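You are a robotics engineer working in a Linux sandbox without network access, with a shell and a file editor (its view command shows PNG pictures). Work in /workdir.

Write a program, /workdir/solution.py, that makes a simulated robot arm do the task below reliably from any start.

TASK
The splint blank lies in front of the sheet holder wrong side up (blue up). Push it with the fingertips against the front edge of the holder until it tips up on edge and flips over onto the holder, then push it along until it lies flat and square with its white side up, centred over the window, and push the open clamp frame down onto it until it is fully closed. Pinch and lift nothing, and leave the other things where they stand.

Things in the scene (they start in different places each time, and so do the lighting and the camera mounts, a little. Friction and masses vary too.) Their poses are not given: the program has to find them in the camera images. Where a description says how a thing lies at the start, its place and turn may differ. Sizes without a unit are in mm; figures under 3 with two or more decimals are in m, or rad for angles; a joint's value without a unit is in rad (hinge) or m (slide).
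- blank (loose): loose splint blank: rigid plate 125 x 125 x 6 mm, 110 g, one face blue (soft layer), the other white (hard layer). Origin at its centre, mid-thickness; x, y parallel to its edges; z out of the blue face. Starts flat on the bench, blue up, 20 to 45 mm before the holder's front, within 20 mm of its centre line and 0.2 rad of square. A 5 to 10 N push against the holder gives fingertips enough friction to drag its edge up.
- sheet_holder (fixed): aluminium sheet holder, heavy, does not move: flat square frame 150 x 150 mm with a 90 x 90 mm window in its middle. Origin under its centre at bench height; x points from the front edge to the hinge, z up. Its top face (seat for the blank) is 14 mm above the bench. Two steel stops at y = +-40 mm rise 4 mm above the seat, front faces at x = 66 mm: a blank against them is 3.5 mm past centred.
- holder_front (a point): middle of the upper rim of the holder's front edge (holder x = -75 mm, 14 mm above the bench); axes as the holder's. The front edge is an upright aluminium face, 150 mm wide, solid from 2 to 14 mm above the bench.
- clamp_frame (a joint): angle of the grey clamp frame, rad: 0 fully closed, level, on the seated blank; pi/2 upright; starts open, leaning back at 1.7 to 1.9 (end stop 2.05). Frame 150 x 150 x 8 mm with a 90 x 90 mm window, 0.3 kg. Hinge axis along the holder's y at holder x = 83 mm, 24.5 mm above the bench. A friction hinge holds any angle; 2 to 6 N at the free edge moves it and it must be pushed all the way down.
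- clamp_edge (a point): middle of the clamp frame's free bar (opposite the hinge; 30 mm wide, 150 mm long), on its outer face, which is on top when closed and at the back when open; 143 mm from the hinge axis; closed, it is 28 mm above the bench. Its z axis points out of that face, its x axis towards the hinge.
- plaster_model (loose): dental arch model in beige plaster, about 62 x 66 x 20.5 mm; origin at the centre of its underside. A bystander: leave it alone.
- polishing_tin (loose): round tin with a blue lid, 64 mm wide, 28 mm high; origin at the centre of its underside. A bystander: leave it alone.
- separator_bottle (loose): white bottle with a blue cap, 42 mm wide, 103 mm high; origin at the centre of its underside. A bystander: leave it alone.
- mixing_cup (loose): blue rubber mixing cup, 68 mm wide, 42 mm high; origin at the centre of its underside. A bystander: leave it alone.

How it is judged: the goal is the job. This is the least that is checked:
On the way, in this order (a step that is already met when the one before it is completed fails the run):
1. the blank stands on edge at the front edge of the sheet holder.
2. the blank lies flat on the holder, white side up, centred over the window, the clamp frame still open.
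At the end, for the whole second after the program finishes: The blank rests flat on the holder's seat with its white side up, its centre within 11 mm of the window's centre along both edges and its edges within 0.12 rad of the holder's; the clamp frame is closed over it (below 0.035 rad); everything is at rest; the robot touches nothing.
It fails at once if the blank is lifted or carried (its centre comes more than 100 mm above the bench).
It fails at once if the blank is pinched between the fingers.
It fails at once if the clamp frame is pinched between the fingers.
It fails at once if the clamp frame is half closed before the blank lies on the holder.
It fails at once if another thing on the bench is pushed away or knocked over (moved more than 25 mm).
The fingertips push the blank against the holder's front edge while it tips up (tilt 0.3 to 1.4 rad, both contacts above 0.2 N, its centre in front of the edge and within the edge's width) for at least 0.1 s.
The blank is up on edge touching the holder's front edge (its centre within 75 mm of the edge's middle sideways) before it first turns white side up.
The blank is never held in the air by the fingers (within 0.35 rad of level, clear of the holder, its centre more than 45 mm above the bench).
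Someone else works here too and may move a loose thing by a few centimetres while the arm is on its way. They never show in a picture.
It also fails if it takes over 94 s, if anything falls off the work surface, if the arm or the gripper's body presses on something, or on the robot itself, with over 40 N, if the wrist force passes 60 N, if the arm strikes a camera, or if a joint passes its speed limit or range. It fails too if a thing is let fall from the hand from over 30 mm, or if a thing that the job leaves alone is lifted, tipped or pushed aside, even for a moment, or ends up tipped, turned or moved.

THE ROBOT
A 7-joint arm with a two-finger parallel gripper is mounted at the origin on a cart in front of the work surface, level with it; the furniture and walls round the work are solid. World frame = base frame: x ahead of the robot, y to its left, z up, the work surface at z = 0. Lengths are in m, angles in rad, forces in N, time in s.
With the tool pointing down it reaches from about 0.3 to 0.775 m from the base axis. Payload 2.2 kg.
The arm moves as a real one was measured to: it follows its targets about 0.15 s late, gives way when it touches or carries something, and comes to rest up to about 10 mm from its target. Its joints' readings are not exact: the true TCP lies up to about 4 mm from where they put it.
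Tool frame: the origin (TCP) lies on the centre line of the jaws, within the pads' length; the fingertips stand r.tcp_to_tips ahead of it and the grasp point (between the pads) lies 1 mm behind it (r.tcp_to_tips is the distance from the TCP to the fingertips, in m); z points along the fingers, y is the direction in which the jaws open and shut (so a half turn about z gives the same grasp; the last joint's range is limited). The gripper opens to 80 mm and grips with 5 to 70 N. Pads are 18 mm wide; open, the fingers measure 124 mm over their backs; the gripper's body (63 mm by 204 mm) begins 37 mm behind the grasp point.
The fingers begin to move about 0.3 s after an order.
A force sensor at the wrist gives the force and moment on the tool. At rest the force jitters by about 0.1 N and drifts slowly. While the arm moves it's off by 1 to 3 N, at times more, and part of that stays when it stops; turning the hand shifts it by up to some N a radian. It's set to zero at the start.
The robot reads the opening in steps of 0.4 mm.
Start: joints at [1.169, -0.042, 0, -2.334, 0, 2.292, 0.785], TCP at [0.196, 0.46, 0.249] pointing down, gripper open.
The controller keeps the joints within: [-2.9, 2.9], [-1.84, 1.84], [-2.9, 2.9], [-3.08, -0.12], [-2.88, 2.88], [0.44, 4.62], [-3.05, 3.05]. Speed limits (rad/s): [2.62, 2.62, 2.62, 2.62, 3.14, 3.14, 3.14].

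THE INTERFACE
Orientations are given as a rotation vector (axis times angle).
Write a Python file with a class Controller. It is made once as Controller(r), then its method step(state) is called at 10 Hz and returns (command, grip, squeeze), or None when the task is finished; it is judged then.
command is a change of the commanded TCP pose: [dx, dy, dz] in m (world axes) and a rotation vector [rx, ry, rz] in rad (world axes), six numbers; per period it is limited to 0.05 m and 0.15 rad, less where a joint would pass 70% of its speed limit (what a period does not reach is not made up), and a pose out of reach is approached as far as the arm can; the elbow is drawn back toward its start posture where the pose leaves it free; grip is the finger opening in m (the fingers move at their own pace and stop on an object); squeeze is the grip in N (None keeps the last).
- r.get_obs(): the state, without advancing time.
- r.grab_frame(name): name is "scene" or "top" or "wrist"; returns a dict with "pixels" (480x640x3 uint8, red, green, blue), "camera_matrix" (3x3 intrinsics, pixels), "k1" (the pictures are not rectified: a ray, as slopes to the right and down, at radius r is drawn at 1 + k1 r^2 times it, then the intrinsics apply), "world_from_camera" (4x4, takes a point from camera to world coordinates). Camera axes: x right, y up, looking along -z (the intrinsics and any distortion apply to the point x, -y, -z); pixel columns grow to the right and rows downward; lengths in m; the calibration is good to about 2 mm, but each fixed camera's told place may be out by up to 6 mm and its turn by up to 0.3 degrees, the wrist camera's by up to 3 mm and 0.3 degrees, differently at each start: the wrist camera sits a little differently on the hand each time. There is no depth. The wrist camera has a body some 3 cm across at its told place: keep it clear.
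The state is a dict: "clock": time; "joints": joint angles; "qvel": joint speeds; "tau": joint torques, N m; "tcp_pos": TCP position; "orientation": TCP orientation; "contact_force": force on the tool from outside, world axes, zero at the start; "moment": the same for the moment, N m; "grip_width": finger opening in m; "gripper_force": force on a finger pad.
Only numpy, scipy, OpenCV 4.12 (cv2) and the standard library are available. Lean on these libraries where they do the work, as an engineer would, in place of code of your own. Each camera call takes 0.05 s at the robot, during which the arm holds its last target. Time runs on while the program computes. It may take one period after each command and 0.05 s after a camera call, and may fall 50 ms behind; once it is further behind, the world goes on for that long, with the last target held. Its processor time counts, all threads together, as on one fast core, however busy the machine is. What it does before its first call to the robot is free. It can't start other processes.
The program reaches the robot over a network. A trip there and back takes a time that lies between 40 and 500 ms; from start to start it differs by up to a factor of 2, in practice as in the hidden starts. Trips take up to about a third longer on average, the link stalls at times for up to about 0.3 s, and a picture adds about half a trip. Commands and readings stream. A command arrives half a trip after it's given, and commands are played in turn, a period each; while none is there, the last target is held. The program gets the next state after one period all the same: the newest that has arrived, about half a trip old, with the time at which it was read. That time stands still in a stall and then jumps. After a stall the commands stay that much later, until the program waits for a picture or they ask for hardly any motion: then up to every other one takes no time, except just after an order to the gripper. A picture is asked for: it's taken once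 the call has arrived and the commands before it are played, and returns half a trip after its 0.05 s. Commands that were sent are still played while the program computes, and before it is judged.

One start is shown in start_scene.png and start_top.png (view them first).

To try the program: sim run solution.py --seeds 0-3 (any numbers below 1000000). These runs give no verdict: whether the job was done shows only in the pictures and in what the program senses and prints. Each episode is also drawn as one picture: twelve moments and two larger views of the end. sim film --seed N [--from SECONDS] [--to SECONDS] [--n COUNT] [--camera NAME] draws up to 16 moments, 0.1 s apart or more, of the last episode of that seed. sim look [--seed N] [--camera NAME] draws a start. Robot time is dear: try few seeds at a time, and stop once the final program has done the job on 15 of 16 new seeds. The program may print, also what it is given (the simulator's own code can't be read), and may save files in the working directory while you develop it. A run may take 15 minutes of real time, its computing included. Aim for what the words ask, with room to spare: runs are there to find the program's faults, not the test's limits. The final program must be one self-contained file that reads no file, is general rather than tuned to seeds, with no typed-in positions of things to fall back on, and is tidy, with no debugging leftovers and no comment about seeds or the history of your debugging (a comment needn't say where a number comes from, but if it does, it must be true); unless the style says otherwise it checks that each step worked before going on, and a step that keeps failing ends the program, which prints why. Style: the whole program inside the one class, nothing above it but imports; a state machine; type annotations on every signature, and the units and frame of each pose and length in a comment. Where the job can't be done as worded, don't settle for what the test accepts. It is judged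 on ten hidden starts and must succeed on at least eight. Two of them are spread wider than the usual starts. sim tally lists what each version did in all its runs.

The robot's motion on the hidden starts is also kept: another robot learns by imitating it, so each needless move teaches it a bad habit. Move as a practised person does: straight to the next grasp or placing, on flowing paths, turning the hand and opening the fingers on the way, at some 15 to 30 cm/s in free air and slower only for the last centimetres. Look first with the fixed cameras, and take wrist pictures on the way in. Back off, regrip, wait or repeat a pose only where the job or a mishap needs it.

View /workdir/start_scene.png

View /workdir/start_top.png

```bash
cd /workdir; ls -la; sim --help; sim run --help; sim film --help; sim look --help; nproc; python3 -V; python3 -c "import numpy,scipy,cv2;print(numpy.__version__,scipy.__version__,cv2.__version__)"; pip list 2>/dev/null
```

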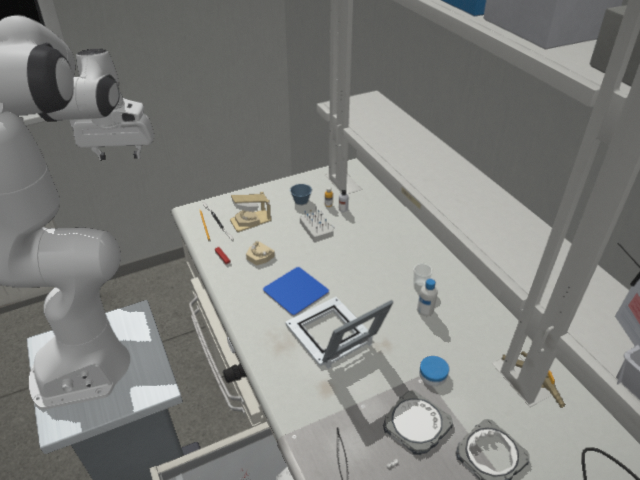

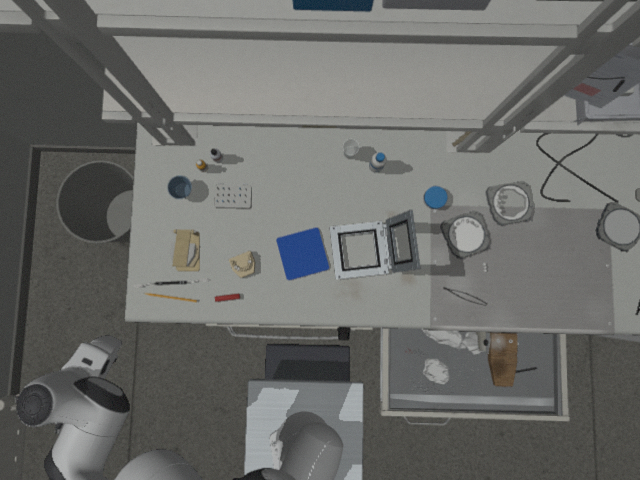

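```text
total 860
drwxr-xr-x  3 agent agent   4096 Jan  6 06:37 .
drwxr-xr-x 23 root  root    4096 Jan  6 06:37 ..
drwxr-xr-x  2 agent agent   4096 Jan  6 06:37 pics
-rw-r--r--  1 agent agent 388831 Jan  1  1970 start_scene.png
-rw-r--r--  1 agent agent 475743 Jan  1  1970 start_top.png
usage: sim [-h] {run,look,film,tally} ...

positional arguments:
  {run,look,film,tally}

options:
  -h, --help            show this help message and exit
usage: sim run [-h] [--seeds SEEDS] [--film] program

positional arguments:
  program

options:
  -h, --help     show this help message and exit
  --seeds SEEDS
  --film
usage: sim film [-h] [--seed SEED] [--from START] [--to STOP] [--n N]
                [--camera CAMERA]

options:
  -h, --help       show this help message and exit
  --seed SEED
  --from START
  --to STOP
  --n N
  --camera CAMERA
usage: sim look [-h] [--seed SEED] [--camera CAMERA]

options:
  -h, --help       show this help message and exit
  --seed SEED
  --camera CAMERA
4
Python 3.13.15
2.3.5 1.16.1 4.12.0
```

```bash
cd /workdir; for s in 1 2 3 4 5 6; do sim look --seed $s --camera top; done; sim look --seed 1 --camera wrist; ls pics
cat > grab.py <<'E'
import numpy as np, cv2, pickle, time, os
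class Controller:
    def __init__(s,r):
        s.r=r
        print([a for a in dir(r) if not a.startswith('_')], r.tcp_to_tips)
        o=r.get_obs(); print(o)
        d={}
        for n in ['top','scene','wrist']:
            d[n]=r.grab_frame(n); print(n,r.get_obs()['clock'],d[n]['camera_matrix'],d[n]['k1'],d[n]['world_from_camera'])
        os.makedirs('data',exist_ok=True)
        k=len([f for f in os.listdir('data') if f.startswith('g')])
        pickle.dump((o,d),open('data/g%d_%d.pk'%(k,os.getpid()),'wb'))
    def step(s,st): return None
E
sim run grab.py --seeds 0; ls data pics
```

```text
picture: /workdir/pics/look_1.png
picture: /workdir/pics/look_2.png
picture: /workdir/pics/look_3.png
picture: /workdir/pics/look_4.png
picture: /workdir/pics/look_5.png
picture: /workdir/pics/look_6.png
picture: /workdir/pics/look_7.png
look_1.png
look_2.png
look_3.png
look_4.png
look_5.png
look_6.png
look_7.png
seed 0: ran (1.77 s)
  peaks (forces smoothed over 0.04 s; joint_speed as a share of its limit): {'wrist_N': 0.05, 'joint_speed': 0.0}
  printed:
    ['Unreachable', 'get_obs', 'grab_frame', 'tcp_to_tips'] 0.008
    {'clock': 0.0, 'joints': array([ 1.16889094e+00, -4.26234028e-02,  1.16653992e-04, -2.33729303e+00,
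           -5.62161072e-08,  2.29222427e+00,  7.85416990e-01]), 'qvel': array([-0.00322977, -0.00125799, -0.0025893 , -0.0004236 ,  0.00127878,
            0.00501018,  0.00066523]), 'tau': array([-3.51538849e-03, -2.69910035e+01, -3.88596830e-02,  2.13522236e+01,
            4.73103914e-01,  2.46142402e+00,  4.08455258e-02]), 'tcp_pos': array([0.19506105, 0.45907041, 0.2483066 ]), 'orientation': array([ 2.61893146,  1.73271164, -0.00319774]), 'contact_force': array([0., 0., 0.]), 'moment': array([-0.00160423, -0.00103768, -0.00241302]), 'gripper_force': 0.0, 'grip_width': 0.080514}
    top 0.125 [[506.43460109   0.         312.48415828]
     [  0.         506.43460109 233.94986243]
     [  0.           0.           1.        ]] 0.024050312623669398 [[ 0.00264611  0.99191047 -0.12691183  0.40791805]
     [-0.99999459  0.00287259  0.00160155  0.00954284]
     [ 0.00195316  0.12690691  0.99191271  1.42349212]
     [ 0.          0.          0.          1.        ]]
    scene 0.2833 [[547.92869323   0.         320.14481293]
     [  0.         547.92869323 249.14777673]
     [  0.           0.           1.        ]] -0.07810402253455119 [[ 0.88809381  0.3223831  -0.32765611  0.11619821]
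     [-0.4589822   0.58318107 -0.67025009 -0.9034197 ]
     [-0.02499446  0.74563328  0.6658876   0.99688888]
     [ 0.          0.          0.          1.        ]]
    wrist 0.4417 [[531.23624415   0.         316.32786103]
     [  0.         531.23624415 248.17722678]
     [  0.           0.           1.        ]] -0.07913708832464375 [[ 9.20567563e-01  3.62696149e-01  1.44937455e-01  2.19466873e-01]
     [-3.90583345e-01  8.54949539e-01  3.41329658e-01  5.34785069e-01]
     [-1.15257623e-04 -3.70827168e-01  9.28701889e-01  3.30473968e-01]
     [ 0.00000000e+00  0.00000000e+00  0.00000000e+00  1.00000000e+00]]
1 run
data:
g0_959.pk

pics:
look_1.png
look_2.png
look_3.png
look_4.png
look_5.png
look_6.png
look_7.png
```

```bash
cd /workdir; python3 -c "
import cv2,numpy as np
ims=[cv2.imread('pics/look_%d.png'%i) for i in range(1,7)]
print(ims[0].shape)
cv2.imwrite('m.png',np.vstack([np.hstack(ims[i:i+2]) for i in (0,2,4)]))
import pickle
o,d=pickle.load(open('data/g0_959.pk','rb'))
a=cv2.resize(d['top']['pixels'][170:330,230:470,::-1],None,fx=5,fy=5,interpolation=cv2.INTER_CUBIC)
b=cv2.resize(d['scene']['pixels'][230:390,210:450,::-1],None,fx=5,fy=5,interpolation=cv2.INTER_CUBIC)
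cv2.imwrite('z.png',np.vstack([a,b]))
"
```

View /workdir/m.png

View /workdir/z.png

View /workdir/pics/look_7.png

```text
(480, 640, 3)
```

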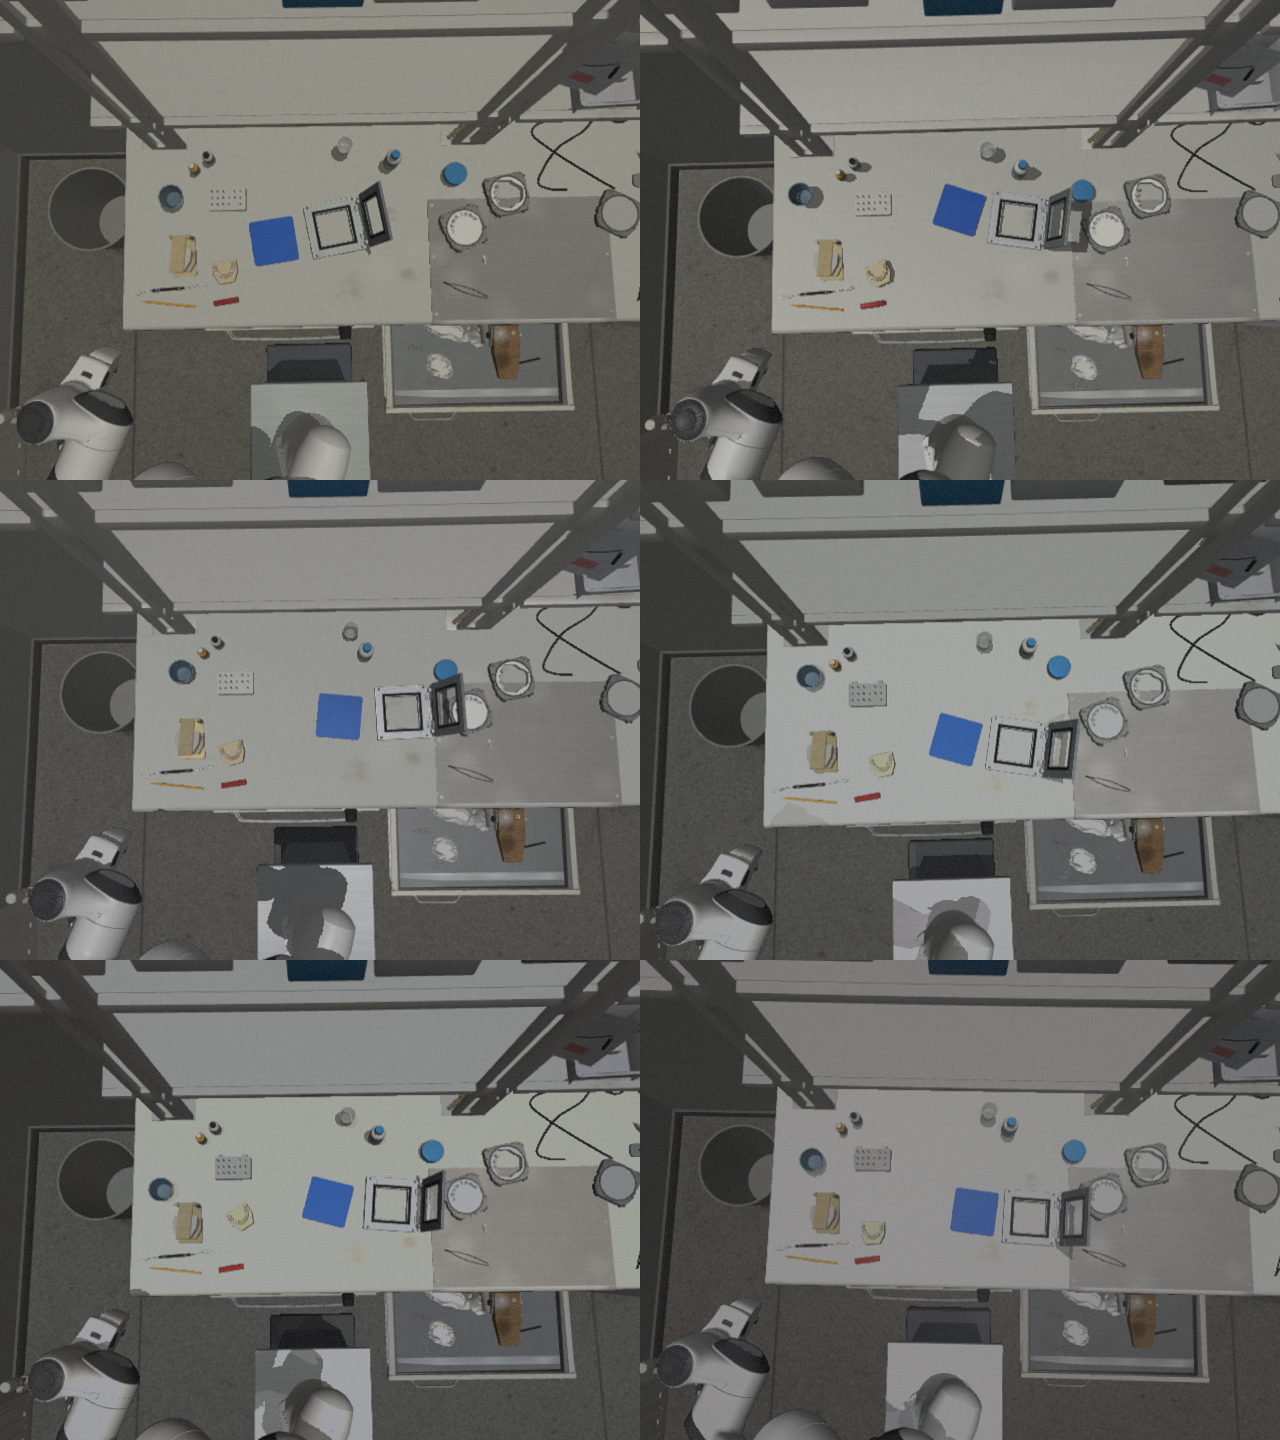

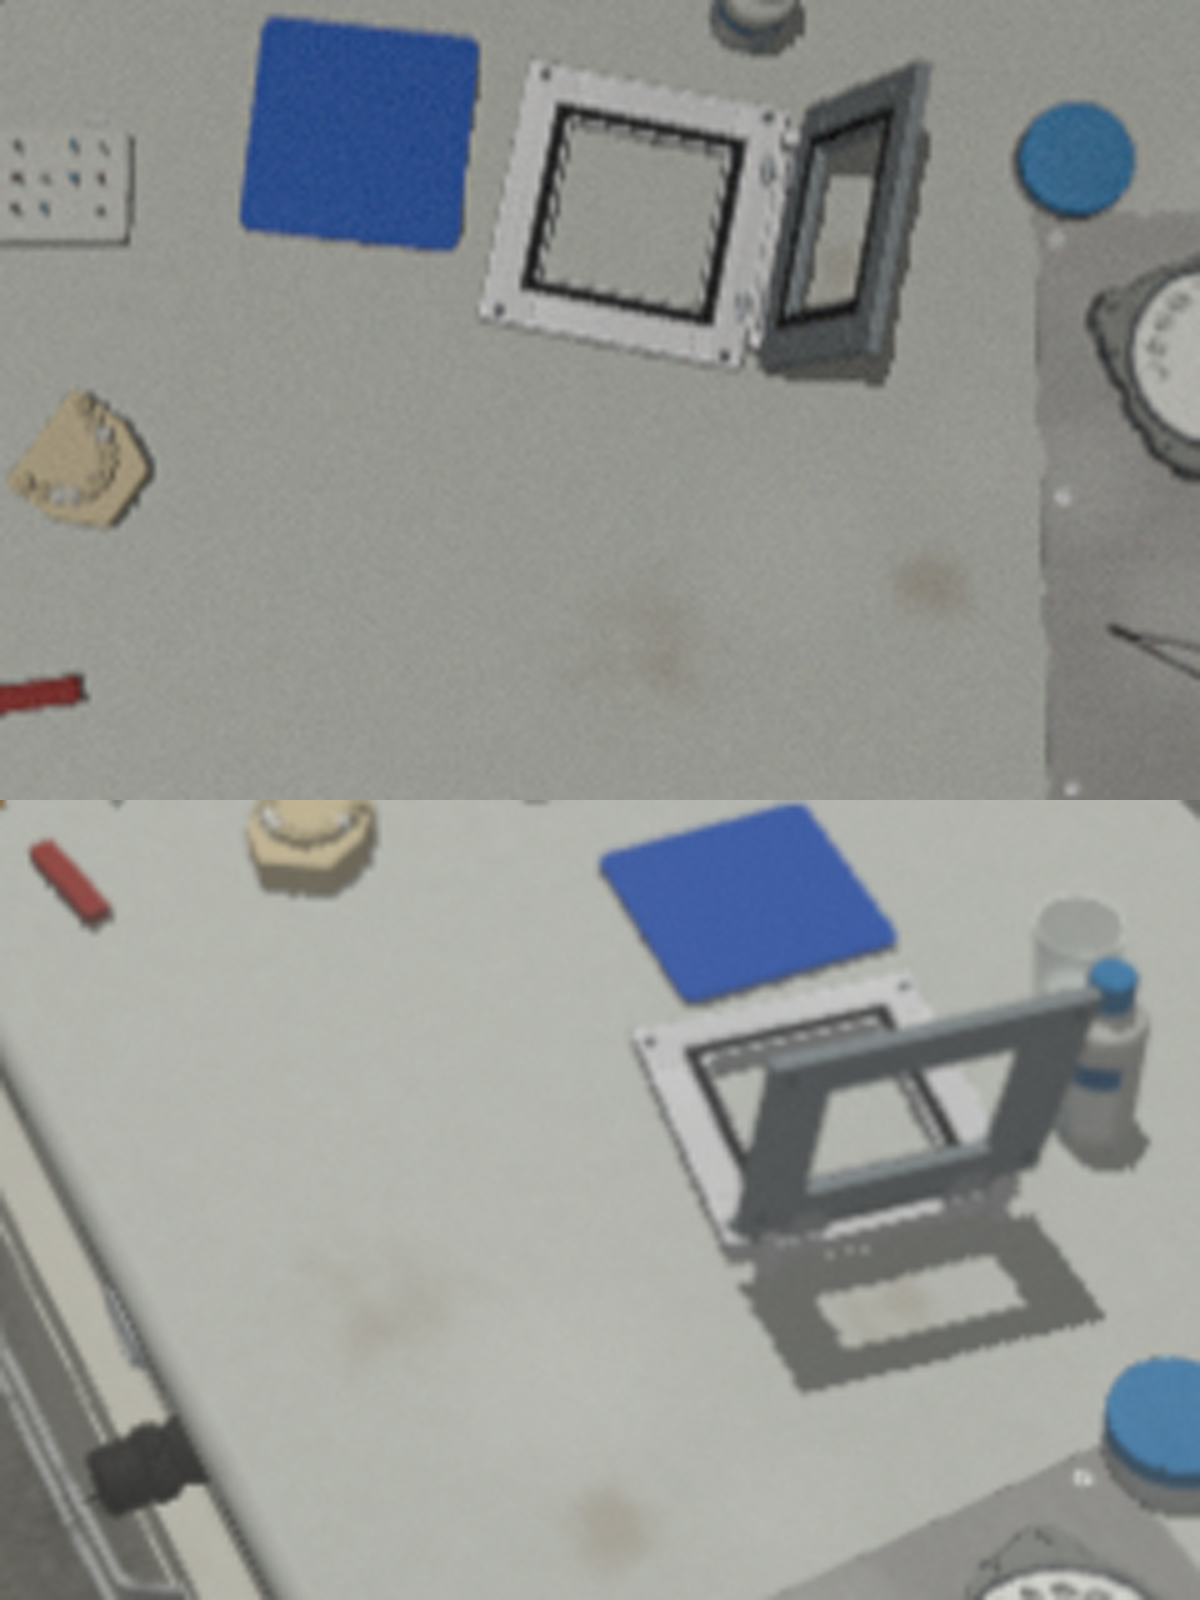

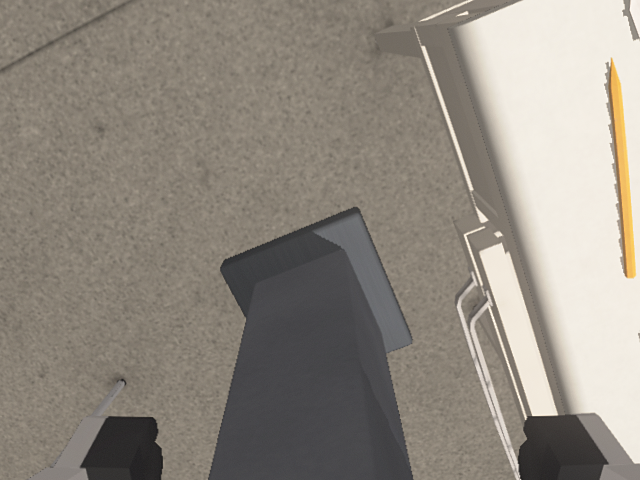

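```bash
cd /workdir; cat > vis.py <<'E'
import numpy as np, cv2, pickle
def project(f,P):
    T=np.linalg.inv(f['world_from_camera']); c=P@T[:3,:3].T+T[:3,3]
    s=np.stack([c[...,0],-c[...,1]],-1)/-c[...,2:3]
    s=s*(1+f['k1']*(s**2).sum(-1,keepdims=True)); K=f['camera_matrix']
    return s*[K[0,0],K[1,1]]+K[:2,2]
def rect(f,c,half,res,z,yaw=0):
    g=np.arange(-half,half,res); u,v=np.meshgrid(g,-g)
    P=np.stack([c[0]+u*np.cos(yaw)-v*np.sin(yaw),c[1]+u*np.sin(yaw)+v*np.cos(yaw),0*u+z],-1)
    m=project(f,P).astype(np.float32)
    return cv2.remap(f['pixels'],m[...,0],m[...,1],cv2.INTER_LINEAR)
E
python3 -c "
from vis import *
o,d=pickle.load(open('data/g0_959.pk','rb'))
a=rect(d['top'],(0.6,0),0.35,0.001,0.014);b=rect(d['scene'],(0.6,0),0.35,0.001,0.014)
cv2.imwrite('z.png',np.hstack([a,b])[...,::-1])
from scipy.spatial.transform import Rotation as R
M=R.from_rotvec(o['orientation']).as_matrix();T=d['wrist']['world_from_camera']
print(M.T@(T[:3,3]-o['tcp_pos']),M.T@T[:3,:3])
"
```

View /workdir/z.png

```text
[ 0.07902793 -0.00714833 -0.08236091] [[ 5.43890497e-04  9.29605764e-01  3.68555054e-01]
 [ 9.99999845e-01 -5.49458059e-04 -8.98401313e-05]
 [ 1.18989641e-04  3.68555046e-01 -9.29605919e-01]]
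```

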